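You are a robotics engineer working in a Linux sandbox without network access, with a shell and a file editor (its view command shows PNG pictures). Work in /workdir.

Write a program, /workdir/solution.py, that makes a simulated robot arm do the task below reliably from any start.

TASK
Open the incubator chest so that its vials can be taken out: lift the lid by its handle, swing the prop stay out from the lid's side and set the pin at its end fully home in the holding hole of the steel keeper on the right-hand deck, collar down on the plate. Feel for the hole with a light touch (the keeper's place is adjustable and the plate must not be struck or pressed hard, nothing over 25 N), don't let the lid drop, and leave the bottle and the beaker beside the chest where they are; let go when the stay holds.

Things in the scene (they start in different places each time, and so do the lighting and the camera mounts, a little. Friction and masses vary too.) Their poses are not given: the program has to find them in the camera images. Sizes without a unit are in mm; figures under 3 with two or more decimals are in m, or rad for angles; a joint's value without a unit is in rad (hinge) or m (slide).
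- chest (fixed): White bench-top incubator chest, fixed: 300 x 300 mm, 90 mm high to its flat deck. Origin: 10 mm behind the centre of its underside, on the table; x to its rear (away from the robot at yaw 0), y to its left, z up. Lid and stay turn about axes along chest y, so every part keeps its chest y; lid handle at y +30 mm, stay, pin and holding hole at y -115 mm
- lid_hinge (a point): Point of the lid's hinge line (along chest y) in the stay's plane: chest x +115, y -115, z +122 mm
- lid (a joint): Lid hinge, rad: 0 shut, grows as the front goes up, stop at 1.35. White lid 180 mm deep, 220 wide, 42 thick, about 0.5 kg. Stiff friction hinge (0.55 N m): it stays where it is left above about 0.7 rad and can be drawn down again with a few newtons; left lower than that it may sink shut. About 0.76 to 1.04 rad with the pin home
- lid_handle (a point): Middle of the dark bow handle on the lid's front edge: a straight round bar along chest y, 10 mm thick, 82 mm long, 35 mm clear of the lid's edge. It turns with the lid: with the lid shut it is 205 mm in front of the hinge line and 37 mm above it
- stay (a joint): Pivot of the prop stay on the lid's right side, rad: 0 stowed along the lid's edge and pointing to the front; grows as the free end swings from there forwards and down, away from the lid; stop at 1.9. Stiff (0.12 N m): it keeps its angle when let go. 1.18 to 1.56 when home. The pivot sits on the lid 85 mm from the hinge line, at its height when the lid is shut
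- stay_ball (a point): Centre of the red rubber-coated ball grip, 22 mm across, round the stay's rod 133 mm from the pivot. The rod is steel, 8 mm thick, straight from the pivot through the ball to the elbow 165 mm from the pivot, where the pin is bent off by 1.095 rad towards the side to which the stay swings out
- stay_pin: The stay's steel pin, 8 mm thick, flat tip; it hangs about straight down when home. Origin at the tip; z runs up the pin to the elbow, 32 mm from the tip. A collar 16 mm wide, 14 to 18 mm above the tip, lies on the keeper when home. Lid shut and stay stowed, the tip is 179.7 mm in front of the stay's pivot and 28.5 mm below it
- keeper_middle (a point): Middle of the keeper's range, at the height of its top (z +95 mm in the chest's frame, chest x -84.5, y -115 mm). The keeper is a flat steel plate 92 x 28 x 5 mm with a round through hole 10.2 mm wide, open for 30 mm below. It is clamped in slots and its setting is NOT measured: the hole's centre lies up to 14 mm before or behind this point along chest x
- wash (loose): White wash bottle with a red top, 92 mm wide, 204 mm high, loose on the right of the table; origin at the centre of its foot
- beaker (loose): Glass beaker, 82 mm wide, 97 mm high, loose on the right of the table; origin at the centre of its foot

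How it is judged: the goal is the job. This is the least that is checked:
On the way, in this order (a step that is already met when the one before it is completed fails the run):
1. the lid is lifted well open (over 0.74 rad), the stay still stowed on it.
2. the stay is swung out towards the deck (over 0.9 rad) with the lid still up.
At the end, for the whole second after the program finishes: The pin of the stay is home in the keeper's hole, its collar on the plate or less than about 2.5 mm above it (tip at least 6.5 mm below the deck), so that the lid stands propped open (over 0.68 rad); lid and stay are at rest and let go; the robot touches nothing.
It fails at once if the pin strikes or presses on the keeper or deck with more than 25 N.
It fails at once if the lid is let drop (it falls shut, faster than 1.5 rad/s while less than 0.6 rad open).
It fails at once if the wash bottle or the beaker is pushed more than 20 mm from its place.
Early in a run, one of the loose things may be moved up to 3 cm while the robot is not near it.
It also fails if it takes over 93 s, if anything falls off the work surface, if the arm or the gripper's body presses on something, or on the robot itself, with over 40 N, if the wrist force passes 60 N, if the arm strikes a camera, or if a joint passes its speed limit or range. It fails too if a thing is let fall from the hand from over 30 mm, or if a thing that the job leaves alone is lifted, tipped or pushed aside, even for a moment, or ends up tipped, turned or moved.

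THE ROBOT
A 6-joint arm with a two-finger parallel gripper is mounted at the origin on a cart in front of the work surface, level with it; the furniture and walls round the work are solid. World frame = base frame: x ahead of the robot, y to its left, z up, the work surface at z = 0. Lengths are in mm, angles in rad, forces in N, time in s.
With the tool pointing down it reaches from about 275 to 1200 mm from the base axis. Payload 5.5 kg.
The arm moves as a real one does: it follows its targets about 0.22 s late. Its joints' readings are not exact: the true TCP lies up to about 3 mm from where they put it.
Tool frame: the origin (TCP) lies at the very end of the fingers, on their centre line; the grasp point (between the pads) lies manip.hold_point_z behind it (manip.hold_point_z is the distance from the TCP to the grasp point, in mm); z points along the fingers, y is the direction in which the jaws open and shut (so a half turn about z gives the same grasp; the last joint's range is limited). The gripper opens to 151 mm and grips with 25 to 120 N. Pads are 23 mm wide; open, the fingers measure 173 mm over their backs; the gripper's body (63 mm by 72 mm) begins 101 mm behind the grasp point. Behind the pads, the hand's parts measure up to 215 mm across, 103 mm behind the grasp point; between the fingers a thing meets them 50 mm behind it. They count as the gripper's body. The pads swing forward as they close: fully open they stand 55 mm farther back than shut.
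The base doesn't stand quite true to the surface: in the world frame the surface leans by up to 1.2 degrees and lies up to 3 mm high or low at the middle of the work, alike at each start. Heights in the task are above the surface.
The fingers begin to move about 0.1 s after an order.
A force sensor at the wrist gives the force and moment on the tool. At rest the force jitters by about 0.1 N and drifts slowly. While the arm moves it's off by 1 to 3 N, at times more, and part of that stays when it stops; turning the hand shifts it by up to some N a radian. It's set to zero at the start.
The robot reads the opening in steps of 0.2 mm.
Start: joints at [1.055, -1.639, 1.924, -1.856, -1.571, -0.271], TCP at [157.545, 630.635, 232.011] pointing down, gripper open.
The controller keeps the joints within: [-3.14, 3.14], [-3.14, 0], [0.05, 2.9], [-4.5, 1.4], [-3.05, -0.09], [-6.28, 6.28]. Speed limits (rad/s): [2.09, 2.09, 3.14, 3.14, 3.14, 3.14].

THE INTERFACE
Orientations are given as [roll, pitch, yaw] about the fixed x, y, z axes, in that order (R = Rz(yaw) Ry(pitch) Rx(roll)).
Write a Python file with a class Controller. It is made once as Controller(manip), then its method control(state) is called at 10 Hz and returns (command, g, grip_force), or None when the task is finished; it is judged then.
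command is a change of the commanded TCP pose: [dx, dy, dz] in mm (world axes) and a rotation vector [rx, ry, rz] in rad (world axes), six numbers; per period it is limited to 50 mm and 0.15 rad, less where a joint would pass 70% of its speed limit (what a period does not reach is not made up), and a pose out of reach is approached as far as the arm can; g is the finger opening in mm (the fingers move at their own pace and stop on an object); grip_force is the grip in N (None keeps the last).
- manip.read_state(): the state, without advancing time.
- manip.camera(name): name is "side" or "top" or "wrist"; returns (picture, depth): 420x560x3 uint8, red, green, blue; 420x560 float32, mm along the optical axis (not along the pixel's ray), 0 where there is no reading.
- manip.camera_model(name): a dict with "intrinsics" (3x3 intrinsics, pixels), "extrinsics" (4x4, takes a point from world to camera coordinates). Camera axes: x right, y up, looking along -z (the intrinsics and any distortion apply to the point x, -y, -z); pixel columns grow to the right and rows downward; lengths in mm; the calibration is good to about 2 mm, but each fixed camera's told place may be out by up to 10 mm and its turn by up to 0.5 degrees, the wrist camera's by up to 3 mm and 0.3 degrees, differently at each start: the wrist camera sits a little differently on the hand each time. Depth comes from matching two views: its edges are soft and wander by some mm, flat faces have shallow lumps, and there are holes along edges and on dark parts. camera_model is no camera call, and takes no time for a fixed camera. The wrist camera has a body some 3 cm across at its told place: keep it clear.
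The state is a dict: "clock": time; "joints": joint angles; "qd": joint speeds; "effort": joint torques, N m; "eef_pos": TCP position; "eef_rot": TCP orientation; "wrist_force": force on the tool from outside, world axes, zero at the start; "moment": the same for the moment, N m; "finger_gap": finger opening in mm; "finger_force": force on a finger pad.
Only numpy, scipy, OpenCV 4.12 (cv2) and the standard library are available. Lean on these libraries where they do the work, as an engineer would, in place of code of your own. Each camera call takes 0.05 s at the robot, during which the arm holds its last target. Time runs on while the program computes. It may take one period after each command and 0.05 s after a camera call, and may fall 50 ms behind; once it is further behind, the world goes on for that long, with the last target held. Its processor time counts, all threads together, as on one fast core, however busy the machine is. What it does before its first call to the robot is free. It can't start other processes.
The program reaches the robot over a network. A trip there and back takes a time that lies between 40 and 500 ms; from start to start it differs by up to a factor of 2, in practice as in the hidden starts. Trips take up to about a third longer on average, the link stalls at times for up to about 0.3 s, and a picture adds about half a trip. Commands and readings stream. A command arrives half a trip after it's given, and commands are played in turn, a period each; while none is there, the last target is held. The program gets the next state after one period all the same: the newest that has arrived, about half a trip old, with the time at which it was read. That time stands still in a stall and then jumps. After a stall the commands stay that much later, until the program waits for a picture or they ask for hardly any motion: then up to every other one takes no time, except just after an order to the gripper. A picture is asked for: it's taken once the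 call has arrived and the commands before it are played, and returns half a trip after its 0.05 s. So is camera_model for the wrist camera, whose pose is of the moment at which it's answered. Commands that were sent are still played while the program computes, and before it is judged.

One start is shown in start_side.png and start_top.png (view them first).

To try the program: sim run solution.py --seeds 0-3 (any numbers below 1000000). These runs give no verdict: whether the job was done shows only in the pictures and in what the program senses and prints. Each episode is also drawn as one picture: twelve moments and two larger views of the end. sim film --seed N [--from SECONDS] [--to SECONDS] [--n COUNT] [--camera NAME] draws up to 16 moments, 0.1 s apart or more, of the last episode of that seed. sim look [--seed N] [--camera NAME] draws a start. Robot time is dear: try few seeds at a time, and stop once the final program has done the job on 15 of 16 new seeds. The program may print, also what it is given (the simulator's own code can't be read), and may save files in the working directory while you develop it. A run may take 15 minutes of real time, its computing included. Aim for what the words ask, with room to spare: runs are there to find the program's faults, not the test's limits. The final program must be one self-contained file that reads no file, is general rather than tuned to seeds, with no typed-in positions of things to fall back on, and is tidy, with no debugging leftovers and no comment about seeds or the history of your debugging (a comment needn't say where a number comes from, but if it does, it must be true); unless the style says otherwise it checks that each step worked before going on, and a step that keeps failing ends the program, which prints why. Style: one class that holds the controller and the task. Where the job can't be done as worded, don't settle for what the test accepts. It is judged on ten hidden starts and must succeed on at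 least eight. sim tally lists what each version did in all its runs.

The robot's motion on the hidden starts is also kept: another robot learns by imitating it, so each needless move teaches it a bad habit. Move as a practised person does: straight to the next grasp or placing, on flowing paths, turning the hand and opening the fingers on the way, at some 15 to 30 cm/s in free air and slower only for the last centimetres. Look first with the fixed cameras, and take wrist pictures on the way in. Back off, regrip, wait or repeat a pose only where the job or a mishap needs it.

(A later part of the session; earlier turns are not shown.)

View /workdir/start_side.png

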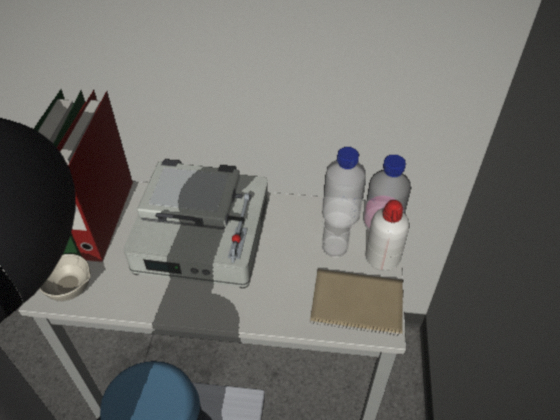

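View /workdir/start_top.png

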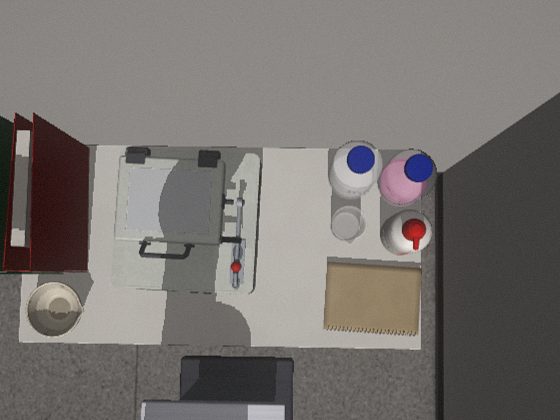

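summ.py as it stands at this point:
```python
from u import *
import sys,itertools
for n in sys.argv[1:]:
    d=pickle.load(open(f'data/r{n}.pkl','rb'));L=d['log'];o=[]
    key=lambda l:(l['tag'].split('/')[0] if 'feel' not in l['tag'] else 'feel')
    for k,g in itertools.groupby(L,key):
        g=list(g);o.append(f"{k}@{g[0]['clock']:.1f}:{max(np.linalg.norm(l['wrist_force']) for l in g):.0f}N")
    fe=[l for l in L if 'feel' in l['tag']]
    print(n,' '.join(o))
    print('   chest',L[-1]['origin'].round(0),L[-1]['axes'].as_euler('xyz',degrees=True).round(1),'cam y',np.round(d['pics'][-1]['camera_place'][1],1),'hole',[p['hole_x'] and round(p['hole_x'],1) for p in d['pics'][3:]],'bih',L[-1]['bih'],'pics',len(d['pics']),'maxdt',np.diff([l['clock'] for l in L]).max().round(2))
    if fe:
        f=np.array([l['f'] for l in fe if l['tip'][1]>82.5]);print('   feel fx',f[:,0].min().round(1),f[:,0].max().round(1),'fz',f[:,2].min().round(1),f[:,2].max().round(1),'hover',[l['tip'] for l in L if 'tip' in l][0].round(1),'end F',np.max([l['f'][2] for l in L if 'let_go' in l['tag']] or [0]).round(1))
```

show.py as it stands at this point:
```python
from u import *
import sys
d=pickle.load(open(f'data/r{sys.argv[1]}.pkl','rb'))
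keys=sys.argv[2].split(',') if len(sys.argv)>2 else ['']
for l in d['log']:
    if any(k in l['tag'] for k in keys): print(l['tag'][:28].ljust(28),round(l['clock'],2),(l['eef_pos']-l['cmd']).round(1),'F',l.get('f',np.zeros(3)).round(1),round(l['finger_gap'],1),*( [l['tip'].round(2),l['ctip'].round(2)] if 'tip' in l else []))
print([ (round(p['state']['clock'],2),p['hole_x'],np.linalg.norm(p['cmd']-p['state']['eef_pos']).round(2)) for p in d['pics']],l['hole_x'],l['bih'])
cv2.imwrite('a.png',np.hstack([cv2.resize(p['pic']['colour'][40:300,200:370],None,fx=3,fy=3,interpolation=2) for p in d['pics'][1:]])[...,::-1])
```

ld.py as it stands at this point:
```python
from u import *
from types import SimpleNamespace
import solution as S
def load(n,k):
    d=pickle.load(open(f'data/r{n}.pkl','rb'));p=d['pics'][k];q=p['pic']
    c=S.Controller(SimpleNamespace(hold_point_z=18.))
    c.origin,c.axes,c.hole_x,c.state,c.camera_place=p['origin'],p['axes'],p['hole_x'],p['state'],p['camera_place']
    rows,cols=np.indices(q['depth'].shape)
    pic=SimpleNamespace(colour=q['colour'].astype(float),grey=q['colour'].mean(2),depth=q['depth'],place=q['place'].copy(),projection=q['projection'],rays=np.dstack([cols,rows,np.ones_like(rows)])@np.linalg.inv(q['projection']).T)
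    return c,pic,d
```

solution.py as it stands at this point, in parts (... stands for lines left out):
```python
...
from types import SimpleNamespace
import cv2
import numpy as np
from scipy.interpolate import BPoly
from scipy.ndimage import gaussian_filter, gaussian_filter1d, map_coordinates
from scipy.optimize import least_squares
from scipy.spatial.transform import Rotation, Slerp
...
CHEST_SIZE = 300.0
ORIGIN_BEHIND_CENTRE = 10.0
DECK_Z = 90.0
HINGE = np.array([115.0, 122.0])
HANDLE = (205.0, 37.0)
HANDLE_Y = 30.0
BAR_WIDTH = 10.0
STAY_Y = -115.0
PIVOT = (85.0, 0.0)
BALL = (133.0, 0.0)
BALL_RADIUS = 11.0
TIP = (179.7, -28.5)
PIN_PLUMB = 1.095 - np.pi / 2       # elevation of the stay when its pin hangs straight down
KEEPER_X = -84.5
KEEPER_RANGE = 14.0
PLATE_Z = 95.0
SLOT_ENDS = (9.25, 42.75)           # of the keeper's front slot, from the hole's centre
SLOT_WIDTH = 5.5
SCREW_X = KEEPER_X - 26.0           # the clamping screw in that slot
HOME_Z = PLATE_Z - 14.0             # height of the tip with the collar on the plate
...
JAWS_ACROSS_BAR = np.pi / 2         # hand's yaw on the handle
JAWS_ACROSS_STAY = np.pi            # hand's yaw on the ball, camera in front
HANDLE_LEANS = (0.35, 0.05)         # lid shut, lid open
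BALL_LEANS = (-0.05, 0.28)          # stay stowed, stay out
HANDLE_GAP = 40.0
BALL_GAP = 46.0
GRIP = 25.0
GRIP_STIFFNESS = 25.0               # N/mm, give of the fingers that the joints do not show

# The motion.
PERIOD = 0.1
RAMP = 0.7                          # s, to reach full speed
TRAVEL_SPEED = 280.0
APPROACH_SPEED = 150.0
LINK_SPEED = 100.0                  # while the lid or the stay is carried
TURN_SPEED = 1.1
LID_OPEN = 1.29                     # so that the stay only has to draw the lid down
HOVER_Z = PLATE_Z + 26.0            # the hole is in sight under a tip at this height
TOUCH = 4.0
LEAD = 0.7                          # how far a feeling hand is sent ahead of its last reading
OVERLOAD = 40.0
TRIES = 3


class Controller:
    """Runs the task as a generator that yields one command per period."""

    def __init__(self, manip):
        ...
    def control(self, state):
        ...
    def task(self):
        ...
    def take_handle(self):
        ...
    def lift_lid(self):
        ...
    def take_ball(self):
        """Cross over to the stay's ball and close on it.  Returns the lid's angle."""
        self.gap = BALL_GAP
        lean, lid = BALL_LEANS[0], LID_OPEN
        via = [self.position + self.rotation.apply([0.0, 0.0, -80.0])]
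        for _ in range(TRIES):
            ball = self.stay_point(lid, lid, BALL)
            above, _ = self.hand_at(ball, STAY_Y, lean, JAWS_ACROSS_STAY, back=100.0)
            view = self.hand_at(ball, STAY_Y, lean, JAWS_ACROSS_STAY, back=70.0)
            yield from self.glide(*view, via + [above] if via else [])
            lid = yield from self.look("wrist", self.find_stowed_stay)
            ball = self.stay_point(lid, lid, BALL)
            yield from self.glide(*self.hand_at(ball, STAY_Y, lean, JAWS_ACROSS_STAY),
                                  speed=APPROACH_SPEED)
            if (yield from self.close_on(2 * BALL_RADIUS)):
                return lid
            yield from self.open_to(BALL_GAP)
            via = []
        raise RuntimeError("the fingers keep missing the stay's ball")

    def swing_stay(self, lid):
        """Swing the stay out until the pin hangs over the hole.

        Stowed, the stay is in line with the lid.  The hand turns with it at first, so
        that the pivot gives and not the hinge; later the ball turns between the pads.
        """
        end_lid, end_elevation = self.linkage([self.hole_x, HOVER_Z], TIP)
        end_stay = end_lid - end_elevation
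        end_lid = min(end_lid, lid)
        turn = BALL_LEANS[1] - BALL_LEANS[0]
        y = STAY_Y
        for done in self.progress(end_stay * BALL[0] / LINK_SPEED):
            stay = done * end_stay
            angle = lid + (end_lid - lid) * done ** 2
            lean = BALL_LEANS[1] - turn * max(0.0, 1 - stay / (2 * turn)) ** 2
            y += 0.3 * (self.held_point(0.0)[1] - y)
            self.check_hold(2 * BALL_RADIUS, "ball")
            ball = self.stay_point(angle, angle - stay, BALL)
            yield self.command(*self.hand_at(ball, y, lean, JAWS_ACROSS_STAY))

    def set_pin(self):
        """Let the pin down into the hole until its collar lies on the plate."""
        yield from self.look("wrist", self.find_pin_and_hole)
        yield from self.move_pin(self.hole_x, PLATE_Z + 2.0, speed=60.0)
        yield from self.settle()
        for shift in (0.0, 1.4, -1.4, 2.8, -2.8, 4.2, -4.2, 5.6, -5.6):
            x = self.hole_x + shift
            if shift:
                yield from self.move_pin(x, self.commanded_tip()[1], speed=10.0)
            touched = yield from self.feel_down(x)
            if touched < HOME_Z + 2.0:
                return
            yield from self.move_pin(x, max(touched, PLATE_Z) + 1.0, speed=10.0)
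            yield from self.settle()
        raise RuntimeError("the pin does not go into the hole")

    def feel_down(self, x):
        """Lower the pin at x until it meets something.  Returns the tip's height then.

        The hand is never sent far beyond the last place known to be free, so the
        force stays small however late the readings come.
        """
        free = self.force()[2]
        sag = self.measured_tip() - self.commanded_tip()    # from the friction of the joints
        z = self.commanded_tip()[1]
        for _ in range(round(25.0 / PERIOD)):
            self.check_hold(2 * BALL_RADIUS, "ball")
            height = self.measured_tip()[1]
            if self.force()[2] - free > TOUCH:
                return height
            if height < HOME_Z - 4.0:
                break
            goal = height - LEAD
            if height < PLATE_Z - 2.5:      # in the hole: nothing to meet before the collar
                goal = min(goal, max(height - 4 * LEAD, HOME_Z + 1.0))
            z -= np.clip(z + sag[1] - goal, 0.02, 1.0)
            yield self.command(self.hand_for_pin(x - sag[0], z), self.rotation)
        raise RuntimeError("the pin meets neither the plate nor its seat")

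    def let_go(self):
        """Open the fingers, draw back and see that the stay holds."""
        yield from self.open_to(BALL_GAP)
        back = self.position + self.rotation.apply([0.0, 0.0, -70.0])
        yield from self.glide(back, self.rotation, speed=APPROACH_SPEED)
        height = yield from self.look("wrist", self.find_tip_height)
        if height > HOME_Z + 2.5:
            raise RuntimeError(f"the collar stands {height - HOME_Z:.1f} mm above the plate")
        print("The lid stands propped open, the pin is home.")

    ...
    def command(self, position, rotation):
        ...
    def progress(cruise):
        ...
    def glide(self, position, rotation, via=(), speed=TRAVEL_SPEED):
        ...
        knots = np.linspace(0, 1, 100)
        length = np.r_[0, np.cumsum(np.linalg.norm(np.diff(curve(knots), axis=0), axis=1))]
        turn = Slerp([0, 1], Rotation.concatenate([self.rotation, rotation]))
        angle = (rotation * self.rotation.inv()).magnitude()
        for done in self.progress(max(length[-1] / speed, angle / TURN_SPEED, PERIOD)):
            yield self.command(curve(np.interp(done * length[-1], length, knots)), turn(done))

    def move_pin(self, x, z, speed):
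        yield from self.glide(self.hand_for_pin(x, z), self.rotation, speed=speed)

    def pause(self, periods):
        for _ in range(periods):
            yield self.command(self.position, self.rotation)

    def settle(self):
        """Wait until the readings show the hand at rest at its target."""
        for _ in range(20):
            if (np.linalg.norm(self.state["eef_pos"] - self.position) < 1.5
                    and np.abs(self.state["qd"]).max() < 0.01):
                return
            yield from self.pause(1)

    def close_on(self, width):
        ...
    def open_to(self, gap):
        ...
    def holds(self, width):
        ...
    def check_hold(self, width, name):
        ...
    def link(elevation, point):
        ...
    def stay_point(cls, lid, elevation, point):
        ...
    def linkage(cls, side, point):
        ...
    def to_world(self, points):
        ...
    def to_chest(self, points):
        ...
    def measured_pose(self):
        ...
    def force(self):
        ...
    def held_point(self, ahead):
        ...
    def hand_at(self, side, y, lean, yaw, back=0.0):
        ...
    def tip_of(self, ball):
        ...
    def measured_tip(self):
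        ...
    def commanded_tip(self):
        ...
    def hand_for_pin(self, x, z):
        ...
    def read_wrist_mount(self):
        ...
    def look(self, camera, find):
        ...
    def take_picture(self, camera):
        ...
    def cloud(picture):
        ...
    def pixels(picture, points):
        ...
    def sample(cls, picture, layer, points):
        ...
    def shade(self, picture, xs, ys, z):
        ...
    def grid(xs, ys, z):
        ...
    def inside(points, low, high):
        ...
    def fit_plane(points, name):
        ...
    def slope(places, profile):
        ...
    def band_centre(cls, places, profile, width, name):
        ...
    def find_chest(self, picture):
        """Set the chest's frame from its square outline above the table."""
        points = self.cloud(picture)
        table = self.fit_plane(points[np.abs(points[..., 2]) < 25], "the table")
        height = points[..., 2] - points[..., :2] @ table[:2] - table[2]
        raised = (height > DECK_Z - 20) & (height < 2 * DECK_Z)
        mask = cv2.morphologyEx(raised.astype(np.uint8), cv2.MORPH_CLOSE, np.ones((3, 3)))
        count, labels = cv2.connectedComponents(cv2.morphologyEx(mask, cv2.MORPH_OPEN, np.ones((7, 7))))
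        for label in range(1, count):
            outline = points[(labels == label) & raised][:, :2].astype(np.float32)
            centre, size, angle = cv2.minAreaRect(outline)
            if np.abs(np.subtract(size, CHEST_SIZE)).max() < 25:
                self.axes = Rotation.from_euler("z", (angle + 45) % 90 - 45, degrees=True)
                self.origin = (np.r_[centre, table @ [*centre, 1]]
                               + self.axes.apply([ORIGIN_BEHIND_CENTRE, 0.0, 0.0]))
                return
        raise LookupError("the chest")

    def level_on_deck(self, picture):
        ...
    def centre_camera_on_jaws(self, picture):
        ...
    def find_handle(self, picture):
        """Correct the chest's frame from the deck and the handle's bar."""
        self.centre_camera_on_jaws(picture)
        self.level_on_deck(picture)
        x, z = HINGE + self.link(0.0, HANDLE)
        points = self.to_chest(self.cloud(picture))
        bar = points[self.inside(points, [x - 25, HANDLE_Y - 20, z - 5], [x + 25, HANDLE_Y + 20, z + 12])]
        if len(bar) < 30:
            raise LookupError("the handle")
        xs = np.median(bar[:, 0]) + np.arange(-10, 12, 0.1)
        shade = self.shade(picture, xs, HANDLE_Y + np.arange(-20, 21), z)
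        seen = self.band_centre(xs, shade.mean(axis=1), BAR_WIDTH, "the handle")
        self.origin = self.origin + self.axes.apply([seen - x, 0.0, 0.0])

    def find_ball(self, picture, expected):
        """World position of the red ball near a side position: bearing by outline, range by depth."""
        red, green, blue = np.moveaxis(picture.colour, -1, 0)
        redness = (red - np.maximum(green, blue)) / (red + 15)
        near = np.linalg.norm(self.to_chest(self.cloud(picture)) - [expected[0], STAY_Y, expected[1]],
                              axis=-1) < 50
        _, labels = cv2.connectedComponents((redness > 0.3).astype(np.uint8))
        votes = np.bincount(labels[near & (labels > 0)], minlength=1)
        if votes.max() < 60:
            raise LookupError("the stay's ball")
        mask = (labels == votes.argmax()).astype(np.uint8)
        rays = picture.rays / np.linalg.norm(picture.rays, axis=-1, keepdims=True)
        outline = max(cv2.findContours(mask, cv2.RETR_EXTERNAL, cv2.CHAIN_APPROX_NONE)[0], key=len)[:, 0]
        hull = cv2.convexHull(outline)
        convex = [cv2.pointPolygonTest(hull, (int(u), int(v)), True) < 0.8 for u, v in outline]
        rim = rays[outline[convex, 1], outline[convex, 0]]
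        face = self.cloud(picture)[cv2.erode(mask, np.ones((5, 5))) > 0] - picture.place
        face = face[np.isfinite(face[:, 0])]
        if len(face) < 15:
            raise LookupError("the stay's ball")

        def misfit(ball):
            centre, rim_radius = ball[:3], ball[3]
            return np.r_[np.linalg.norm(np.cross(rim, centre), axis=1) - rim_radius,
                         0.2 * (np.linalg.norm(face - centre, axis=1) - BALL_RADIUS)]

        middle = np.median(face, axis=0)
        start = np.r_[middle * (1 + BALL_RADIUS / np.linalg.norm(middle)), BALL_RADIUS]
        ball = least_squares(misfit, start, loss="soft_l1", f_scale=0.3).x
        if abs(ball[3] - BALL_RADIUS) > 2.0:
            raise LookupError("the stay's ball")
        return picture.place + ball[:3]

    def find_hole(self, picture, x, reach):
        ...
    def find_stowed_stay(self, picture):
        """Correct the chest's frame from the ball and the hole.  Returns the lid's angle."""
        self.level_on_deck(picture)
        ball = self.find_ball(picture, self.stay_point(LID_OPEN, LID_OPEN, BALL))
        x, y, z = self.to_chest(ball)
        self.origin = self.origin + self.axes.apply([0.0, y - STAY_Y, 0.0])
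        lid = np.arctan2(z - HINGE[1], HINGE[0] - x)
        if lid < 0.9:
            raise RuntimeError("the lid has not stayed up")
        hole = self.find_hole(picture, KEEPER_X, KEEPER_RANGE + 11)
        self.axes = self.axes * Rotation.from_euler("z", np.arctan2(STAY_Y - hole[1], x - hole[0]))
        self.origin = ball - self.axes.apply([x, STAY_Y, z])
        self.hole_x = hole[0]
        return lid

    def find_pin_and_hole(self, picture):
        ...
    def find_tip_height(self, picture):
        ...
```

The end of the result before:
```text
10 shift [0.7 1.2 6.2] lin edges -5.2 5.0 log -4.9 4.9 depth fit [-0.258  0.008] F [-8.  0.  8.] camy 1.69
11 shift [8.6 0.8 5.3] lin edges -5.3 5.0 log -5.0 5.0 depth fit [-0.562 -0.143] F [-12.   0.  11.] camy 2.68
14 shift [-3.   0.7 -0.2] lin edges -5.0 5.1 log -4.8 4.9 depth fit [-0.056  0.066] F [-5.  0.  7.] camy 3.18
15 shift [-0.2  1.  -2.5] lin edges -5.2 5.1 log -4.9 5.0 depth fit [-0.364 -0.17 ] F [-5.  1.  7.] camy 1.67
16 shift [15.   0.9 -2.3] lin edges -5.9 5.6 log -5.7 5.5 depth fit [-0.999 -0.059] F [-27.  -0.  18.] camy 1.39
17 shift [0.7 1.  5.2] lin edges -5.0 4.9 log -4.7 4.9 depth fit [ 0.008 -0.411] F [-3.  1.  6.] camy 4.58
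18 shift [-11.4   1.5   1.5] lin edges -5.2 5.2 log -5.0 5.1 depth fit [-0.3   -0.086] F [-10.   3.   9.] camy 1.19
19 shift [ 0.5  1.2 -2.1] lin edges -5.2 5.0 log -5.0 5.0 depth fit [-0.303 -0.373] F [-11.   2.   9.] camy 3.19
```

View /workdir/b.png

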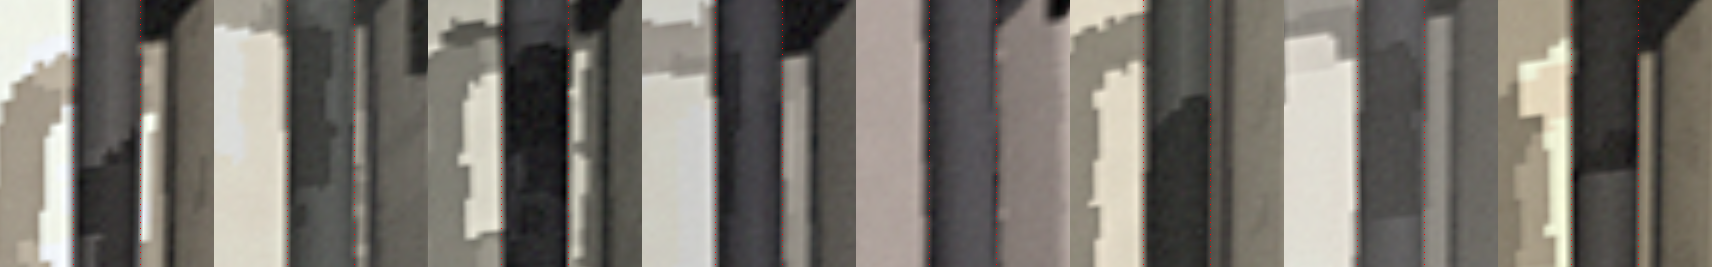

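```bash
cd /workdir; python3 - <<'E'
s=open('solution.py').read()
a=s.index('        x, z = HINGE + self.link(0.0, HANDLE)\n        points');b=s.index('    def find_ball')
s=s[:a]+'''        x, z = HINGE + self.link(0.0, HANDLE)
        points = self.to_chest(self.cloud(picture))
        bar = points[self.inside(points, [x - 28, HANDLE_Y - 20, z - 4], [x + 28, HANDLE_Y + 20, z + 12])]
        if len(bar) < 60:
            raise LookupError("the handle")
        axis = least_squares(lambda axis: np.linalg.norm(bar[:, ::2] - axis, axis=1) - BAR_WIDTH / 2,
                             [np.median(bar[:, 0]), z], loss="cauchy", f_scale=0.5).x
        if abs(axis[1] - z) > 3.0:
            raise LookupError("the handle")
        self.origin = self.origin + self.axes.apply([axis[0] - x, 0.0, 0.0])

'''+s[b:]
a=s.index('    def set_pin');b=s.index('        for _ in range(round(25.0')
s=s[:a]+'''    def set_pin(self):
        """Let the pin down into the hole; where it meets the plate, try a little aside."""
        yield from self.look("wrist", self.find_pin_and_hole)
        yield from self.move_pin(self.hole_x, PLATE_Z + 2.0)
        yield from self.settle()
        # What the friction of hinge and pivot does to the hand on the way down.
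        drag, sag = self.force()[2], self.measured_tip() - self.commanded_tip()
        for shift in SEARCH:
            x = self.hole_x + shift - sag[0]
            if shift:
                yield from self.move_pin(self.commanded_tip()[0], PLATE_Z + 3.5)
                yield from self.move_pin(x, PLATE_Z + 3.5)
                yield from self.settle()
            if (yield from self.feel_down(x, drag, sag[1])) < HOME_Z + 2.0:
                return
        raise RuntimeError("the pin does not go into the hole")

    def feel_down(self, x, drag, sag):
        """Lower the pin at x until it meets something.  Returns the tip's height then.

        The hand is never sent far beyond the last place known to be free, so the
        force stays small however late the readings come.
        """
        z = self.commanded_tip()[1]
'''+s[b:]
s=s.replace("self.force()[2] - free > TOUCH","self.force()[2] - drag > TOUCH").replace("z + sag[1] - goal","z + sag - goal").replace("self.hand_for_pin(x - sag[0], z)","self.hand_for_pin(x, z)")
s=s.replace('''    def move_pin(self, x, z, speed):
        yield from self.glide(self.hand_for_pin(x, z), self.rotation, speed=speed)''','''    def move_pin(self, x, z):
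        yield from self.glide(self.hand_for_pin(x, z), self.rotation, speed=PIN_SPEED)''')
s=s.replace("TURN_SPEED = 1.1","PIN_SPEED = 60.0                    # just above the plate\nTURN_SPEED = 1.1").replace("OVERLOAD = 40.0","SEARCH = (0.0, 1.4, -1.4, 2.8, -2.8, 4.2, -4.2)   # places tried, from where the hole is seen\nOVERLOAD = 45.0")
open('solution.py','w').write(s)
w=open('wrap.txt').read().replace("def feel_down(s,x):","def feel_down(s,x,*a):").replace("super().feel_down(x)","super().feel_down(x,*a)")
open('wrap.txt','w').write(w)
E
cat > fault.txt <<'E'

_B2=Controller
class Controller(_B2):
    seen=()
    def find_pin_and_hole(s,p):
        super().find_pin_and_hole(p); print('true',s.hole_x); s.hole_x+=BIAS
    def close_on(s,w):
        ok=yield from super().close_on(w)
        if MISS and w not in s.seen: s.seen+=(w,); return False
        return ok
E
(cat solution.py wrap.txt fault.txt; echo "BIAS=2.6;MISS=True") > f1.py; (cat solution.py wrap.txt fault.txt; echo "BIAS=-2.6;MISS=False") > f2.py; sim run f1.py --seeds 12; sim run f2.py --seeds 13; python3 summ.py 20 21; python3 show.py 21 set_pin | tail -n +15
```

```text
seed 12: ran (37.95 s, 0.27 s of it while the program computed)
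  peaks (forces smoothed over 0.04 s; joint_speed as a share of its limit): {'wrist_N': 23.41, 'joint_speed': 0.42}
  printed:
    true -87.10000000000005
    touch -84.91 94.81
    touch -83.51 94.75
    touch -86.31 80.66
    final tip 81.01
    The lid stands propped open, the pin is home.
    saved r20
seed 12 drawn, picture: /workdir/pics/film_21_12.png
1 run
seed 13: ran (37.16 s, 0.23 s of it while the program computed)
  peaks (forces smoothed over 0.04 s; joint_speed as a share of its limit): {'wrist_N': 20.6, 'joint_speed': 0.42}
  printed:
    true -95.50000000000003
    touch -98.58 94.35
    touch -97.18 94.24
    touch -99.98 94.52
    touch -95.78 80.97
    final tip 81.01
    The lid stands propped open, the pin is home.
    saved r21
seed 13 drawn, picture: /workdir/pics/film_22_13.png
1 run
20 take_handle@0.1:5N lift_lid@8.4:15N take_ball@12.1:5N swing_stay@19.8:6N set_pin@22.4:5N feel@24.2:4N set_pin@25.4:13N feel@28.4:13N set_pin@29.1:24N feel@30.3:4N let_go@34.7:10N @36.5:0N
   chest [542.  67.   5.] [ 0.5  0.6 -7.1] cam y 3.0 hole [None, np.float64(-86.4), np.float64(-86.6), np.float64(-84.5)] bih [ -0.92    0.031 -16.354] pics 7 maxdt 0.28
   feel fx -11.8 4.3 fz -3.8 2.5 hover [-84.6 120.3] end F 9.8
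21 take_handle@0.2:2N lift_lid@5.5:12N take_ball@9.2:2N swing_stay@13.6:6N set_pin@16.0:6N feel@17.9:6N set_pin@19.4:16N feel@22.4:15N set_pin@23.3:20N feel@24.6:6N set_pin@26.7:16N feel@29.7:15N let_go@33.8:13N @35.8:0N
   chest [575.  59.   4.] [ 0.7  0.6 -5.5] cam y 0.7 hole [np.float64(-96.1), np.float64(-98.1)] bih [ -0.887  -0.105 -17.364] pics 5 maxdt 0.33
   feel fx -13.1 4.1 fz -4.1 4.4 hover [-94.7 120.8] end F 12.3
set_pin/settle/pause         17.62 [ 1.6 -0.6  3.5] F [ 4.3 -3.8  0.6] 19.6 [-97.15 100.96] [-98.1  97. ]
set_pin/settle/pause         17.73 [ 1.  -0.5  1.9] F [ 4.3 -3.9  0.4] 19.6 [-97.43  99.19] [-98.1  97. ]
set_pin/settle/pause         17.82 [ 0.7 -0.5  1.2] F [ 3.7 -4.   0.6] 19.6 [-97.57  98.31] [-98.1  97. ]
set_pin/feel_down/feel_down  17.93 [ 1.1 -0.5  1.5] F [ 3.9 -3.9  0.5] 19.6 [-97.62  97.9 ] [-98.58  96.3 ]
set_pin/feel_down/feel_down  18.02 [ 1.1 -0.5  1.5] F [ 3.9 -3.7  0.7] 19.6 [-97.65  97.73] [-98.58  96.13]
set_pin/feel_down/feel_down  18.12 [ 1.  -0.5  1.5] F [ 4.1 -3.7  0.8] 19.6 [-97.72  97.57] [-98.58  95.97]
set_pin/feel_down/feel_down  18.23 [ 0.8 -0.5  1.4] F [ 3.8 -3.9  0.5] 19.6 [-97.91  97.24] [-98.58  95.64]
set_pin/feel_down/feel_down  18.32 [ 0.7 -0.5  1.4] F [ 3.9 -3.8  0.5] 19.6 [-98.03  96.96] [-98.58  95.36]
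set_pin/feel_down/feel_down  18.43 [ 0.7 -0.5  1.4] F [ 4.  -3.7  0.5] 19.6 [-98.08  96.72] [-98.58  95.12]
set_pin/feel_down/feel_down  18.52 [ 0.7 -0.5  1.4] F [ 4.1 -3.9  0.4] 19.6 [-98.12  96.44] [-98.58  94.85]
set_pin/feel_down/feel_down  18.62 [ 0.7 -0.5  1.4] F [ 4.  -3.9  0.5] 19.6 [-98.13  96.18] [-98.6   94.58]
set_pin/feel_down/feel_down  18.73 [ 0.7 -0.5  1.4] F [ 4.1 -4.   0.5] 19.6 [-98.14  95.9 ] [-98.61  94.3 ]
set_pin/feel_down/feel_down  18.82 [ 0.7 -0.5  1.4] F [ 4.  -4.   0.6] 19.6 [-98.14  95.65] [-98.63  94.05]
set_pin/feel_down/feel_down  18.93 [ 0.7 -0.5  1.4] F [ 4.1 -3.9  0.4] 19.6 [-98.15  95.38] [-98.64  93.78]
set_pin/feel_down/feel_down  19.02 [ 0.7 -0.5  1.4] F [ 4.1 -4.2  0.5] 19.6 [-98.16  95.11] [-98.65  93.51]
set_pin/feel_down/feel_down  19.12 [ 0.7 -0.5  1.4] F [ 4.  -4.   0.7] 19.6 [-98.18  94.85] [-98.67  93.25]
set_pin/feel_down/feel_down  19.23 [ 0.7 -0.5  1.4] F [ 3.7 -3.9  1.6] 19.6 [-98.18  94.6 ] [-98.68  93.  ]
set_pin/feel_down/feel_down  19.32 [ 0.7 -0.6  1.4] F [ 1.7 -3.3  4.4] 19.6 [-98.12  94.47] [-98.68  92.87]
set_pin/move_pin/glide       19.43 [ 0.7 -0.6  1.2] F [-0.2 -2.6  7.1] 19.6 [-98.09  94.35] [-98.68  93.03]
set_pin/move_pin/glide       19.52 [ 0.5 -0.6  0. ] F [-2.  -2.   9.8] 19.6 [-98.05  94.27] [-98.68  94.31]
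set_pin/move_pin/glide       19.62 [-0.  -0.5 -2.3] F [-2.7 -1.8 10.9] 19.6 [-98.02  94.22] [-98.68  97.05]
set_pin/move_pin/glide       19.73 [-0.3 -0.4 -3.4] F [-0.6 -2.4  7.3] 19.6 [-98.06  94.33] [-98.68  98.34]
set_pin/move_pin/glide       19.82 [-0.4 -0.3 -3.2] F [ 2.5 -3.7 -0. ] 19.6 [-98.3   94.73] [-98.68  98.5 ]
set_pin/move_pin/glide       19.93 [-0.6 -0.2 -2.4] F [-1.2 -4.5 -1.4] 19.6 [-98.68  95.75] [-98.64  98.5 ]
set_pin/move_pin/glide       20.02 [-1.  -0.2 -1.6] F [-4.3 -4.9 -2.7] 19.6 [-99.06  96.68] [-98.3  98.5]
set_pin/move_pin/glide       20.12 [-1.7 -0.1 -1.3] F [-5.5 -5.6 -3.1] 19.6 [-99.25  97.23] [-97.56  98.5 ]
set_pin/move_pin/glide       20.23 [-2.  -0.1 -1.1] F [-6.4 -6.  -3.3] 19.6 [-99.33  97.47] [-97.22  98.5 ]
set_pin/move_pin/glide       20.32 [-2.  -0.1 -1.2] F [-8.9 -6.3 -2.9] 19.6 [-99.23  97.43] [-97.18  98.5 ]
set_pin/settle/pause         20.43 [-1.9 -0.1 -1.2] F [-11.2  -6.7  -3.4] 19.6 [-99.06  97.31] [-97.18  98.5 ]
set_pin/settle/pause         20.52 [-1.8 -0.  -1.4] F [-12.4  -7.   -3.9] 19.6 [-98.88  97.14] [-97.18  98.5 ]
set_pin/settle/pause         20.62 [-1.7 -0.  -1.5] F [-13.2  -7.3  -4.2] 19.6 [-98.77  97.02] [-97.18  98.5 ]
set_pin/settle/pause         20.73 [-1.6 -0.1 -1.4] F [-13.   -7.3  -4. ] 19.6 [-98.69  97.03] [-97.18  98.5 ]
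set_pin/settle/pause         20.82 [-1.6 -0.1 -1.5] F [-13.   -7.3  -4.1] 19.6 [-98.64  97.01] [-97.18  98.5 ]
set_pin/settle/pause         20.93 [-1.6 -0.1 -1.5] F [-12.9  -7.2  -4. ] 19.6 [-98.62  97.  ] [-97.18  98.5 ]
set_pin/settle/pause         21.02 [-1.6 -0.1 -1.5] F [-13.1  -7.4  -4.1] 19.6 [-98.61  96.99] [-97.18  98.5 ]
set_pin/settle/pause         21.12 [-1.6 -0.1 -1.5] F [-13.   -7.3  -4. ] 19.6 [-98.6  97. ] [-97.18  98.5 ]
set_pin/settle/pause         21.23 [-1.6 -0.1 -1.5] F [-13.1  -7.3  -4.1] 19.6 [-98.61  96.99] [-97.18  98.5 ]
set_pin/settle/pause         21.32 [-1.6 -0.1 -1.5] F [-13.1  -7.2  -4.1] 19.6 [-98.61  97.  ] [-97.18  98.5 ]
set_pin/settle/pause         21.43 [-1.6 -0.1 -1.5] F [-13.1  -7.3  -4. ] 19.6 [-98.6   96.99] [-97.18  98.5 ]
set_pin/settle/pause         21.51 [-1.6 -0.1 -1.5] F [-13.   -7.3  -4.1] 19.6 [-98.6   96.99] [-97.18  98.5 ]
set_pin/settle/pause         21.51 [-1.6 -0.1 -1.5] F [-13.   -7.3  -4.1] 19.6 [-98.6   96.99] [-97.18  98.5 ]
set_pin/settle/pause         21.51 [-1.6 -0.1 -1.5] F [-13.   -7.3  -4.1] 19.6 [-98.6   96.99] [-97.18  98.5 ]
set_pin/settle/pause         21.82 [-1.6 -0.1 -1.5] F [-13.1  -7.3  -4. ] 19.6 [-98.6   96.99] [-97.18  98.5 ]
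set_pin/settle/pause         21.93 [-1.6 -0.  -1.5] F [-13.1  -7.3  -4.1] 19.6 [-98.61  96.98] [-97.18  98.5 ]
set_pin/settle/pause         22.02 [-1.6 -0.  -1.5] F [-13.   -7.3  -4.1] 19.6 [-98.61  96.99] [-97.18  98.5 ]
set_pin/settle/pause         22.12 [-1.6 -0.1 -1.4] F [-13.   -7.3  -4. ] 19.6 [-98.59  97.01] [-97.18  98.5 ]
set_pin/settle/pause         22.23 [-1.6 -0.1 -1.5] F [-13.   -7.3  -4. ] 19.6 [-98.61  96.99] [-97.18  98.5 ]
set_pin/settle/pause         22.32 [-1.6 -0.1 -1.5] F [-13.   -7.3  -3.9] 19.6 [-98.6  97. ] [-97.18  98.5 ]
set_pin/feel_down/feel_down  22.43 [-1.4 -0.1 -0.6] F [-13.1  -7.3  -4. ] 19.6 [-98.61  96.98] [-97.18  97.5 ]
set_pin/feel_down/feel_down  22.52 [-1.2 -0.1  0.3] F [-12.9  -7.3  -4. ] 19.6 [-98.6  97. ] [-97.18  96.5 ]
set_pin/feel_down/feel_down  22.62 [-1.  -0.2  1.1] F [-12.9  -7.2  -3.9] 19.6 [-98.59  96.94] [-97.18  95.5 ]
set_pin/feel_down/feel_down  22.73 [-0.9 -0.2  1.2] F [-11.4  -7.1  -3.6] 19.6 [-98.48  96.63] [-97.18  95.03]
set_pin/feel_down/feel_down  22.82 [-0.7 -0.3  1.2] F [-9.5 -6.7 -2.9] 19.6 [-98.3   96.11] [-97.2   94.52]
set_pin/feel_down/feel_down  22.93 [-0.5 -0.3  1.3] F [-7.5 -6.4 -2.1] 19.6 [-98.07  95.55] [-97.23  93.95]
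set_pin/feel_down/feel_down  23.02 [-0.3 -0.3  1.3] F [-6.2 -6.  -1.4] 19.6 [-97.87  95.06] [-97.25  93.47]
set_pin/feel_down/feel_down  23.07 [-0.2 -0.3  1.3] F [-5.4 -5.7 -1.4] 19.6 [-97.8   94.88] [-97.26  93.28]
set_pin/feel_down/feel_down  23.07 [-0.2 -0.3  1.3] F [-5.4 -5.7 -1.4] 19.6 [-97.8   94.88] [-97.26  93.26]
set_pin/move_pin/glide       23.32 [-0.1 -0.5  0.7] F [-12.1  -3.4  10.6] 19.6 [-97.46  94.24] [-97.26  93.41]
set_pin/move_pin/glide       23.43 [-0.2 -0.5 -0.4] F [-13.1  -2.8  12.7] 19.6 [-97.38  94.11] [-97.26  94.6 ]
set_pin/move_pin/glide       23.52 [-0.7 -0.4 -2.7] F [-14.   -2.5  14.2] 19.6 [-97.34  94.02] [-97.26  97.15]
set_pin/move_pin/glide       23.62 [-0.9 -0.4 -3.7] F [-14.2  -2.3  14.5] 19.6 [-97.32  93.99] [-97.26  98.35]
set_pin/move_pin/glide       23.73 [-1.  -0.3 -3.8] F [-11.5  -3.1  10.4] 19.6 [-97.37  94.1 ] [-97.26  98.5 ]
set_pin/move_pin/glide       23.82 [-1.  -0.2 -3.5] F [-6.1 -4.5 -0.1] 19.6 [-97.59  94.5 ] [-97.34  98.5 ]
set_pin/move_pin/glide       23.93 [-0.7 -0.2 -2.7] F [-7.1 -6.2 -3.7] 19.6 [-97.95  95.31] [-97.96  98.5 ]
set_pin/move_pin/glide       24.02 [ 0.3 -0.2 -1.9] F [-9.  -6.6 -4.8] 19.6 [-98.28  96.12] [-99.28  98.5 ]
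set_pin/move_pin/glide       24.12 [ 0.9 -0.3 -1.3] F [-9.  -6.7 -4.7] 19.6 [-98.34  96.74] [-99.9  98.5]
set_pin/move_pin/glide       24.23 [ 0.9 -0.3 -1.1] F [-8.7 -6.7 -4.7] 19.6 [-98.49  97.07] [-99.98  98.5 ]
set_pin/settle/pause         24.32 [ 0.7 -0.4 -0.8] F [-6.1 -6.5 -3.6] 19.6 [-98.79  97.41] [-99.98  98.5 ]
set_pin/settle/pause         24.43 [ 0.5 -0.4 -0.5] F [-3.1 -6.1 -2.5] 19.6 [-99.22  97.85] [-99.98  98.5 ]
set_pin/settle/pause         24.52 [ 0.3 -0.4 -0.2] F [-0.9 -5.4 -1.6] 19.6 [-99.55  98.25] [-99.98  98.5 ]
set_pin/feel_down/feel_down  24.62 [ 0.4 -0.4  0.9] F [ 0.4 -5.  -1.3] 19.6 [-99.72  98.51] [-99.98  97.5 ]
set_pin/feel_down/feel_down  24.73 [ 0.4 -0.4  1.4] F [ 0.9 -4.8 -1. ] 19.6 [-99.82  98.62] [-99.98  97.02]
set_pin/feel_down/feel_down  24.82 [ 0.4 -0.4  1.4] F [ 1.  -4.7 -1. ] 19.6 [-99.86  98.67] [-99.98  97.  ]
set_pin/feel_down/feel_down  24.93 [ 0.4 -0.5  1.4] F [ 0.2 -4.2  0.7] 19.6 [-99.85  98.56] [-99.98  96.96]
set_pin/feel_down/feel_down  25.02 [ 0.4 -0.5  1.4] F [ 0.8 -4.2  0.5] 19.6 [-99.82  98.17] [-99.98  96.58]
set_pin/feel_down/feel_down  25.12 [ 0.4 -0.5  1.4] F [ 1.4 -4.2  0.5] 19.6 [-99.79  97.79] [-99.98  96.19]
set_pin/feel_down/feel_down  25.23 [ 0.4 -0.5  1.4] F [ 1.4 -4.5  0.5] 19.6 [-99.77  97.57] [-99.98  95.97]
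set_pin/feel_down/feel_down  25.32 [ 0.5 -0.5  1.4] F [ 1.7 -4.3  0.5] 19.6 [-99.75  97.39] [-99.98  95.79]
set_pin/feel_down/feel_down  25.43 [ 0.5 -0.5  1.4] F [ 1.9 -4.4  0.6] 19.6 [-99.73  97.14] [-99.98  95.54]
set_pin/feel_down/feel_down  25.52 [ 0.5 -0.5  1.4] F [ 2.2 -4.4  0.6] 19.6 [-99.71  96.86] [-99.98  95.26]
set_pin/feel_down/feel_down  25.62 [ 0.5 -0.5  1.4] F [ 2.5 -4.5  0.5] 19.6 [-99.69  96.62] [-99.98  95.02]
set_pin/feel_down/feel_down  25.73 [ 0.5 -0.5  1.4] F [ 2.8 -4.2  0.6] 19.6 [-99.67  96.41] [-99.99  94.81]
set_pin/feel_down/feel_down  25.82 [ 0.6 -0.5  1.4] F [ 3.  -4.3  0.7] 19.6 [-99.65  96.17] [-100.     94.57]
set_pin/feel_down/feel_down  25.93 [ 0.6 -0.5  1.4] F [ 3.1 -4.2  0.5] 19.6 [-99.63  95.95] [-100.01   94.35]
set_pin/feel_down/feel_down  26.02 [ 0.6 -0.5  1.4] F [ 3.4 -4.   0.5] 19.6 [-99.61  95.72] [-100.02   94.12]
set_pin/feel_down/feel_down  26.12 [ 0.6 -0.5  1.4] F [ 3.5 -4.1  0.3] 19.6 [-99.59  95.5 ] [-100.04   93.9 ]
set_pin/feel_down/feel_down  26.23 [ 0.7 -0.5  1.4] F [ 3.9 -4.2  0.4] 19.6 [-99.58  95.3 ] [-100.05   93.71]
set_pin/feel_down/feel_down  26.32 [ 0.7 -0.5  1.4] F [ 4.1 -4.   0.5] 19.6 [-99.57  95.08] [-100.06   93.48]
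set_pin/feel_down/feel_down  26.43 [ 0.7 -0.5  1.4] F [ 3.8 -4.   0.5] 19.6 [-99.58  94.87] [-100.07   93.27]
set_pin/feel_down/feel_down  26.52 [ 0.7 -0.5  1.4] F [ 3.2 -3.6  2.2] 19.6 [-99.56  94.7 ] [-100.08   93.1 ]
set_pin/feel_down/feel_down  26.62 [ 0.7 -0.6  1.4] F [ 1.6 -3.3  4.4] 19.6 [-99.52  94.62] [-100.08   93.02]
set_pin/move_pin/glide       26.73 [ 0.7 -0.6  1.2] F [-0.1 -2.7  6.8] 19.6 [-99.5   94.52] [-100.08   93.18]
set_pin/move_pin/glide       26.82 [ 0.5 -0.6  0.1] F [-1.7 -2.2  9.2] 19.6 [-99.46  94.45] [-100.08   94.42]
set_pin/move_pin/glide       26.93 [ 0.  -0.5 -2.2] F [-3.  -1.8 11.1] 19.6 [-99.42  94.4 ] [-100.08   97.09]
set_pin/move_pin/glide       27.02 [-0.2 -0.5 -3.3] F [-3.3 -1.7 11.6] 19.6 [-99.41  94.37] [-100.08   98.34]
set_pin/move_pin/glide       27.12 [-0.3 -0.4 -3.4] F [-0.5 -2.5  7.1] 19.6 [-99.45  94.49] [-100.08   98.5 ]
set_pin/move_pin/glide       27.23 [-0.5 -0.3 -3. ] F [ 2.7 -3.9 -0.1] 19.6 [-99.71  94.92] [-99.96  98.5 ]
set_pin/move_pin/glide       27.32 [-1.5 -0.2 -2.3] F [-1.  -4.5 -1.6] 19.6 [-100.09   95.93] [-98.97  98.49]
set_pin/move_pin/glide       27.43 [-3.4  0.  -1.9] F [-3.6 -5.2 -2.2] 19.6 [-100.45   96.8 ] [-96.88  98.49]
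set_pin/move_pin/glide       27.52 [-4.2  0.1 -1.5] F [-4.8 -5.6 -2.9] 19.6 [-100.61   97.34] [-95.9  98.5]
set_pin/move_pin/glide       27.62 [-4.3  0.2 -1.5] F [-7.  -6.2 -3.4] 19.6 [-100.58   97.43] [-95.78  98.5 ]
set_pin/settle/pause         27.73 [-4.1  0.1 -1.6] F [-13.   -7.   -3.7] 19.6 [-100.24   97.23] [-95.78  98.5 ]
set_pin/settle/pause         27.82 [-3.4  0.1 -1.7] F [-13.   -7.9  -4. ] 19.6 [-99.33  96.94] [-95.78  98.5 ]
set_pin/settle/pause         27.93 [-2.5  0.  -1.6] F [-13.1  -7.2  -4.1] 19.6 [-98.3   96.96] [-95.78  98.5 ]
set_pin/settle/pause         28.02 [-2.  -0.  -1.5] F [-13.   -7.3  -4.1] 19.6 [-97.68  97.  ] [-95.78  98.5 ]
set_pin/settle/pause         28.12 [-1.7 -0.1 -1.5] F [-12.9  -7.4  -4. ] 19.6 [-97.4  97. ] [-95.78  98.5 ]
set_pin/settle/pause         28.23 [-1.6 -0.1 -1.4] F [-12.9  -7.1  -3.9] 19.6 [-97.27  97.05] [-95.78  98.5 ]
set_pin/settle/pause         28.32 [-1.6 -0.1 -1.5] F [-12.8  -7.1  -4. ] 19.6 [-97.22  97.  ] [-95.78  98.5 ]
set_pin/settle/pause         28.43 [-1.6 -0.1 -1.5] F [-13.1  -7.2  -3.9] 19.6 [-97.2   96.99] [-95.78  98.5 ]
set_pin/settle/pause         28.52 [-1.6 -0.1 -1.5] F [-13.   -7.1  -4. ] 19.6 [-97.19  96.99] [-95.78  98.5 ]
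set_pin/settle/pause         28.62 [-1.6 -0.  -1.4] F [-12.9  -7.1  -4. ] 19.6 [-97.19  97.  ] [-95.78  98.5 ]
set_pin/settle/pause         28.73 [-1.6 -0.  -1.4] F [-13.   -7.2  -3.9] 19.6 [-97.18  97.  ] [-95.78  98.5 ]
set_pin/settle/pause         28.82 [-1.6 -0.  -1.5] F [-13.   -7.1  -3.9] 19.6 [-97.18  96.99] [-95.78  98.5 ]
set_pin/settle/pause         28.93 [-1.6 -0.1 -1.4] F [-12.9  -7.1  -3.9] 19.6 [-97.18  97.  ] [-95.78  98.5 ]
set_pin/settle/pause         29.02 [-1.6 -0.  -1.4] F [-13.   -7.1  -4. ] 19.6 [-97.18  97.  ] [-95.78  98.5 ]
set_pin/settle/pause         29.12 [-1.6 -0.1 -1.5] F [-13.1  -7.1  -4. ] 19.6 [-97.18  96.98] [-95.78  98.5 ]
set_pin/settle/pause         29.23 [-1.6 -0.1 -1.4] F [-13.   -7.1  -4. ] 19.6 [-97.18  97.  ] [-95.78  98.5 ]
set_pin/settle/pause         29.32 [-1.6 -0.1 -1.4] F [-13.   -7.1  -4. ] 19.6 [-97.18  97.  ] [-95.78  98.5 ]
set_pin/settle/pause         29.43 [-1.6 -0.  -1.5] F [-12.9  -7.   -4. ] 19.6 [-97.19  96.98] [-95.78  98.5 ]
set_pin/settle/pause         29.52 [-1.6 -0.  -1.4] F [-13.1  -7.2  -4. ] 19.6 [-97.18  97.  ] [-95.78  98.5 ]
set_pin/settle/pause         29.62 [-1.6 -0.1 -1.4] F [-13.   -7.1  -4. ] 19.6 [-97.18  97.  ] [-95.78  98.5 ]
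set_pin/feel_down/feel_down  29.73 [-1.4 -0.1 -0.6] F [-13.   -7.1  -4. ] 19.6 [-97.17  97.  ] [-95.78  97.5 ]
set_pin/feel_down/feel_down  29.82 [-1.2 -0.1  0.3] F [-12.9  -7.1  -4. ] 19.6 [-97.18  97.  ] [-95.78  96.5 ]
set_pin/feel_down/feel_down  29.93 [-1.  -0.1  1.1] F [-13.   -7.2  -4.1] 19.6 [-97.19  96.98] [-95.78  95.5 ]
set_pin/feel_down/feel_down  30.02 [-0.9 -0.2  1.2] F [-12.5  -7.   -3.7] 19.6 [-97.14  96.87] [-95.78  95.28]
set_pin/feel_down/feel_down  30.12 [-0.8 -0.2  1.2] F [-10.7  -7.   -3.4] 19.6 [-97.01  96.47] [-95.78  94.87]
set_pin/feel_down/feel_down  30.23 [-0.6 -0.3  1.2] F [-8.9 -6.8 -2.4] 19.6 [-96.79  95.96] [-95.81  94.36]
set_pin/feel_down/feel_down  30.32 [-0.4 -0.3  1.3] F [-7.  -6.3 -2. ] 19.6 [-96.58  95.42] [-95.83  93.82]
set_pin/feel_down/feel_down  30.43 [-0.2 -0.3  1.3] F [-5.8 -6.  -1.4] 19.6 [-96.42  95.05] [-95.85  93.45]
set_pin/feel_down/feel_down  30.52 [-0.1 -0.4  1.3] F [-4.9 -5.6 -1.1] 19.6 [-96.3   94.71] [-95.86  93.11]
set_pin/feel_down/feel_down  30.62 [ 0.  -0.4  1.3] F [-3.5 -5.4 -0.5] 19.6 [-96.17  94.39] [-95.88  92.79]
set_pin/feel_down/feel_down  30.73 [ 0.1 -0.4  1.3] F [-2.4 -5.2  0. ] 19.6 [-96.04  94.07] [-95.89  92.47]
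set_pin/feel_down/feel_down  30.82 [ 0.2 -0.4  1.4] F [-1.2 -4.9  0.3] 19.6 [-95.93  93.79] [-95.9   92.19]
set_pin/feel_down/feel_down  30.93 [ 0.3 -0.5  1.4] F [-0.5 -4.5  0.8] 19.6 [-95.83  93.53] [-95.91  91.93]
set_pin/feel_down/feel_down  31.02 [ 0.4 -0.5  1.4] F [-0.  -4.6  1. ] 19.6 [-95.76  93.29] [-95.92  91.69]
set_pin/feel_down/feel_down  31.12 [ 0.4 -0.5  1.4] F [ 0.4 -4.4  1. ] 19.6 [-95.74  93.01] [-95.93  91.42]
set_pin/feel_down/feel_down  31.23 [ 0.5 -0.5  1.4] F [ 0.9 -4.4  0.9] 19.6 [-95.72  92.75] [-95.94  91.15]
set_pin/feel_down/feel_down  31.32 [ 0.5 -0.5  1.4] F [ 1.2 -4.3  0.9] 19.6 [-95.69  92.5 ] [-95.94  90.9 ]
set_pin/feel_down/feel_down  31.43 [ 0.7 -0.5  2.1] F [ 1.6 -4.4  0.7] 19.6 [-95.66  92.28] [-95.97  89.9 ]
set_pin/feel_down/feel_down  31.52 [ 0.9 -0.5  2.7] F [ 1.9 -4.4  0.7] 19.6 [-95.66  92.03] [-96.   88.9]
set_pin/feel_down/feel_down  31.62 [ 1.  -0.6  3.2] F [ 2.3 -4.3  0.8] 19.6 [-95.63  91.8 ] [-96.02  88.1 ]
set_pin/feel_down/feel_down  31.73 [ 1.  -0.6  3.2] F [ 2.8 -4.1  0.8] 19.6 [-95.6   91.46] [-96.03  87.76]
set_pin/feel_down/feel_down  31.82 [ 1.1 -0.6  3.3] F [ 3.8 -4.2  0.5] 19.6 [-95.55  90.86] [-96.04  87.16]
set_pin/feel_down/feel_down  31.93 [ 1.1 -0.6  3.3] F [ 3.8 -4.   0.7] 19.6 [-95.53  90.09] [-96.05  86.39]
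set_pin/feel_down/feel_down  32.02 [ 1.1 -0.6  3.3] F [ 4.1 -4.3  0.7] 19.6 [-95.56  89.34] [-96.06  85.64]
set_pin/feel_down/feel_down  32.12 [ 1.1 -0.6  3.3] F [ 3.9 -4.1  0.7] 19.6 [-95.57  88.72] [-96.06  85.03]
set_pin/feel_down/feel_down  32.23 [ 1.1 -0.6  3.3] F [ 3.9 -4.4  0.9] 19.6 [-95.57  88.11] [-96.07  84.41]
set_pin/feel_down/feel_down  32.33 [ 1.1 -0.6  3.3] F [ 4.1 -4.2  0.7] 19.6 [-95.58  87.45] [-96.07  83.75]
set_pin/feel_down/feel_down  32.42 [ 1.1 -0.6  3.3] F [ 3.9 -4.4  0.7] 19.6 [-95.6   86.74] [-96.07  83.04]
set_pin/feel_down/feel_down  32.52 [ 1.1 -0.6  3.3] F [ 4.  -4.3  0.9] 19.6 [-95.59  86.09] [-96.07  82.39]
set_pin/feel_down/feel_down  32.62 [ 1.1 -0.6  3.3] F [ 4.  -4.4  0.7] 19.6 [-95.61  85.44] [-96.07  81.74]
set_pin/feel_down/feel_down  32.73 [ 1.  -0.6  3.3] F [ 3.7 -4.4  0.8] 19.6 [-95.61  84.78] [-96.07  81.1 ]
set_pin/feel_down/feel_down  32.83 [ 0.9 -0.6  2.7] F [ 3.8 -4.4  0.7] 19.6 [-95.61  84.11] [-96.07  81.08]
set_pin/feel_down/feel_down  32.92 [ 0.8 -0.6  2.1] F [ 3.9 -4.5  1.1] 19.6 [-95.61  83.44] [-96.07  81.06]
set_pin/feel_down/feel_down  33.02 [ 0.7 -0.6  1.6] F [ 3.7 -4.5  0.9] 19.6 [-95.61  82.79] [-96.07  81.04]
set_pin/feel_down/feel_down  33.12 [ 0.6 -0.6  1.4] F [ 3.6 -4.4  0.8] 19.6 [-95.62  82.23] [-96.06  80.63]
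set_pin/feel_down/feel_down  33.23 [ 0.6 -0.6  1.4] F [ 3.7 -4.5  0.8] 19.6 [-95.62  81.93] [-96.06  80.33]
set_pin/feel_down/feel_down  33.33 [ 0.6 -0.6  1.4] F [ 3.6 -4.5  0.7] 19.6 [-95.61  81.79] [-96.06  80.19]
set_pin/feel_down/feel_down  33.42 [ 0.6 -0.6  1.4] F [ 3.7 -4.7  0.7] 19.6 [-95.61  81.64] [-96.06  80.04]
set_pin/feel_down/feel_down  33.52 [ 0.6 -0.6  1.5] F [ 3.8 -4.6  0.6] 19.6 [-95.6  81.4] [-96.06  79.8 ]
set_pin/feel_down/feel_down  33.62 [ 0.6 -0.6  1.5] F [ 3.7 -4.6  0.5] 19.6 [-95.6   81.15] [-96.05  79.55]
set_pin/feel_down/feel_down  33.73 [ 0.7 -0.6  1.5] F [ 1.6 -4.1  3.6] 19.6 [-95.56  81.04] [-96.05  79.44]
[(0.17, None, np.float64(0.02)), (3.71, None, np.float64(0.14)), (11.85, None, np.float64(0.06)), (16.56, np.float64(-96.10000000000001), np.float64(0.53)), (35.75, np.float64(-98.10000000000002), np.float64(0.09))] -98.10000000000002 [ -0.887  -0.105 -17.364]
```

```bash
cd /workdir; python3 - <<'E'
s=open('solution.py').read()
s=s.replace('''            if shift:
                yield from self.move_pin(self.commanded_tip()[0], PLATE_Z + 3.5)
                yield from self.move_pin(x, PLATE_Z + 3.5)
                yield from self.settle()
''','''            if shift:
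                yield from self.hop_to(x)
''')
s=s.replace('''        yield from self.move_pin(self.hole_x, PLATE_Z + 2.0)
        yield from self.settle()
''','''        yield from self.bring_to_plate(self.hole_x)
''')
s=s.replace('''    def feel_down(''','''    def bring_to_plate(self, x):
        yield from self.glide(self.hand_for_pin(x, FEEL_Z), self.rotation, speed=PIN_SPEED)
        yield from self.settle()

    def hop_to(self, x):
        """Lift the pin and bring it down at x, from high enough to take up the friction again."""
        top = FEEL_Z + 7.0
        yield from self.glide(self.hand_for_pin(x, top), self.rotation,
                              [self.hand_for_pin(self.commanded_tip()[0], top)], PIN_SPEED)
        yield from self.bring_to_plate(x)

    def feel_down(''')
a=s.index('    def move_pin');b=s.index('    def pause')
s=s[:a]+s[b:]
s=s.replace("TOUCH = 4.0\n","FEEL_Z = PLATE_Z + 2.0              # below this the tip goes by feel\nTOUCH = 3.0\n")
s=s.replace('self.position) < 1.5','self.position) < 2.5')
s=s.replace("        end_lid = min(end_lid, lid)\n","        end_lid = np.clip(lid, end_lid - 0.04, end_lid)     # hover lower rather than raise the lid\n")
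s=s.replace('''        near = np.linalg.norm(self.to_chest(self.cloud(picture)) - [expected[0], STAY_Y, expected[1]],
                              axis=-1) < 50
''','''        points = self.cloud(picture)
        near = np.linalg.norm(self.to_chest(points) - [expected[0], STAY_Y, expected[1]], axis=-1) < 100
''').replace("face = self.cloud(picture)[cv2","face = points[cv2").replace("if lid < 0.9:","if lid < 1.0:")
a=s.index('        via = [self.position + self.rotation.apply([0.0, 0.0, -80.0])]');b=s.index('            lid = yield from self.look')
s=s[:a]+'''        ball = self.stay_point(lid, lid, BALL)
        via = [self.position + self.rotation.apply([0.0, 0.0, -80.0]),
               self.hand_at(ball, STAY_Y, lean, JAWS_ACROSS_STAY, back=100.0)[0]]
        for _ in range(TRIES):
            yield from self.glide(*self.hand_at(ball, STAY_Y, lean, JAWS_ACROSS_STAY, back=70.0), via)
'''+s[b:]
s=s.replace('''        print("The lid stands propped open, the pin is home.")''','''        print(f"The lid stands propped open; the tip is seen {DECK_Z - height:.1f} mm below the deck.")''')
open('solution.py','w').write(s)
E
cat > v4.py <<'E'
from ld import *
for n in [10,11,14,15,16,17,18,19,20,21]:
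    c,pic,d=load(n,1);p,r=c.measured_pose();gap=c.state['finger_gap']
    ys=np.arange(-gap/2-8,gap/2+8,.1);tips=c.grid(np.linspace(-7,5,13),ys,-6.)@r.as_matrix().T+p
    g=c.sample(pic,pic.grey,tips).mean(0)
    f=[l['f'] for l in d['log'] if 'lift' in l['tag']][1];f2=[l['f'] for l in d['log'] if 'swing' in l['tag']][1]
    print(n,g[[20,150,410,-20]].round(),round(c.band_centre(ys,np.minimum(g/60,1),gap,''),2),round(c.band_centre(ys,np.log(g+10),gap,''),2),f.round(),f2.round(1))
E
python3 v4.py
```

```text
10 [  6. 161.  37.   5.] 0.13 0.13 [-8.  0.  8.] [-2.1 -0.9  3.8]
11 [ 26. 145.  37.  26.] -0.87 -0.67 [-12.   0.  11.] [-1.6 -2.1  3.9]
14 [  3. 136. 102.   4.] -1.37 -1.37 [-5.  0.  7.] [-2.7 -1.4  4. ]
15 [  5. 133.  52.   5.] 0.13 0.13 [-5.  1.  7.] [-3.  -0.6  4.1]
16 [ 11. 160.  58.   8.] 0.43 0.53 [-27.  -0.  18.] [-1.5 -4.5  3.8]
17 [  5. 142.  78.   5.] -2.77 -2.77 [-3.  1.  6.] [-1.7 -0.8  3.9]
18 [ 39. 107. 140.  42.] 0.63 0.63 [-10.   3.   9.] [-2.  -0.9  3.4]
19 [  5. 135. 113.   5.] -1.37 -1.47 [-11.   2.   9.] [-0.9 -0.5  4. ]
20 [  6. 147.  78.   4.] -1.07 -1.07 [-1.  0.  5.] [-1.8 -2.2  4.3]
21 [ 30. 127. 154.  33.] 1.13 1.13 [-7.  0.  7.] [-1.2 -3.1  4. ]
```

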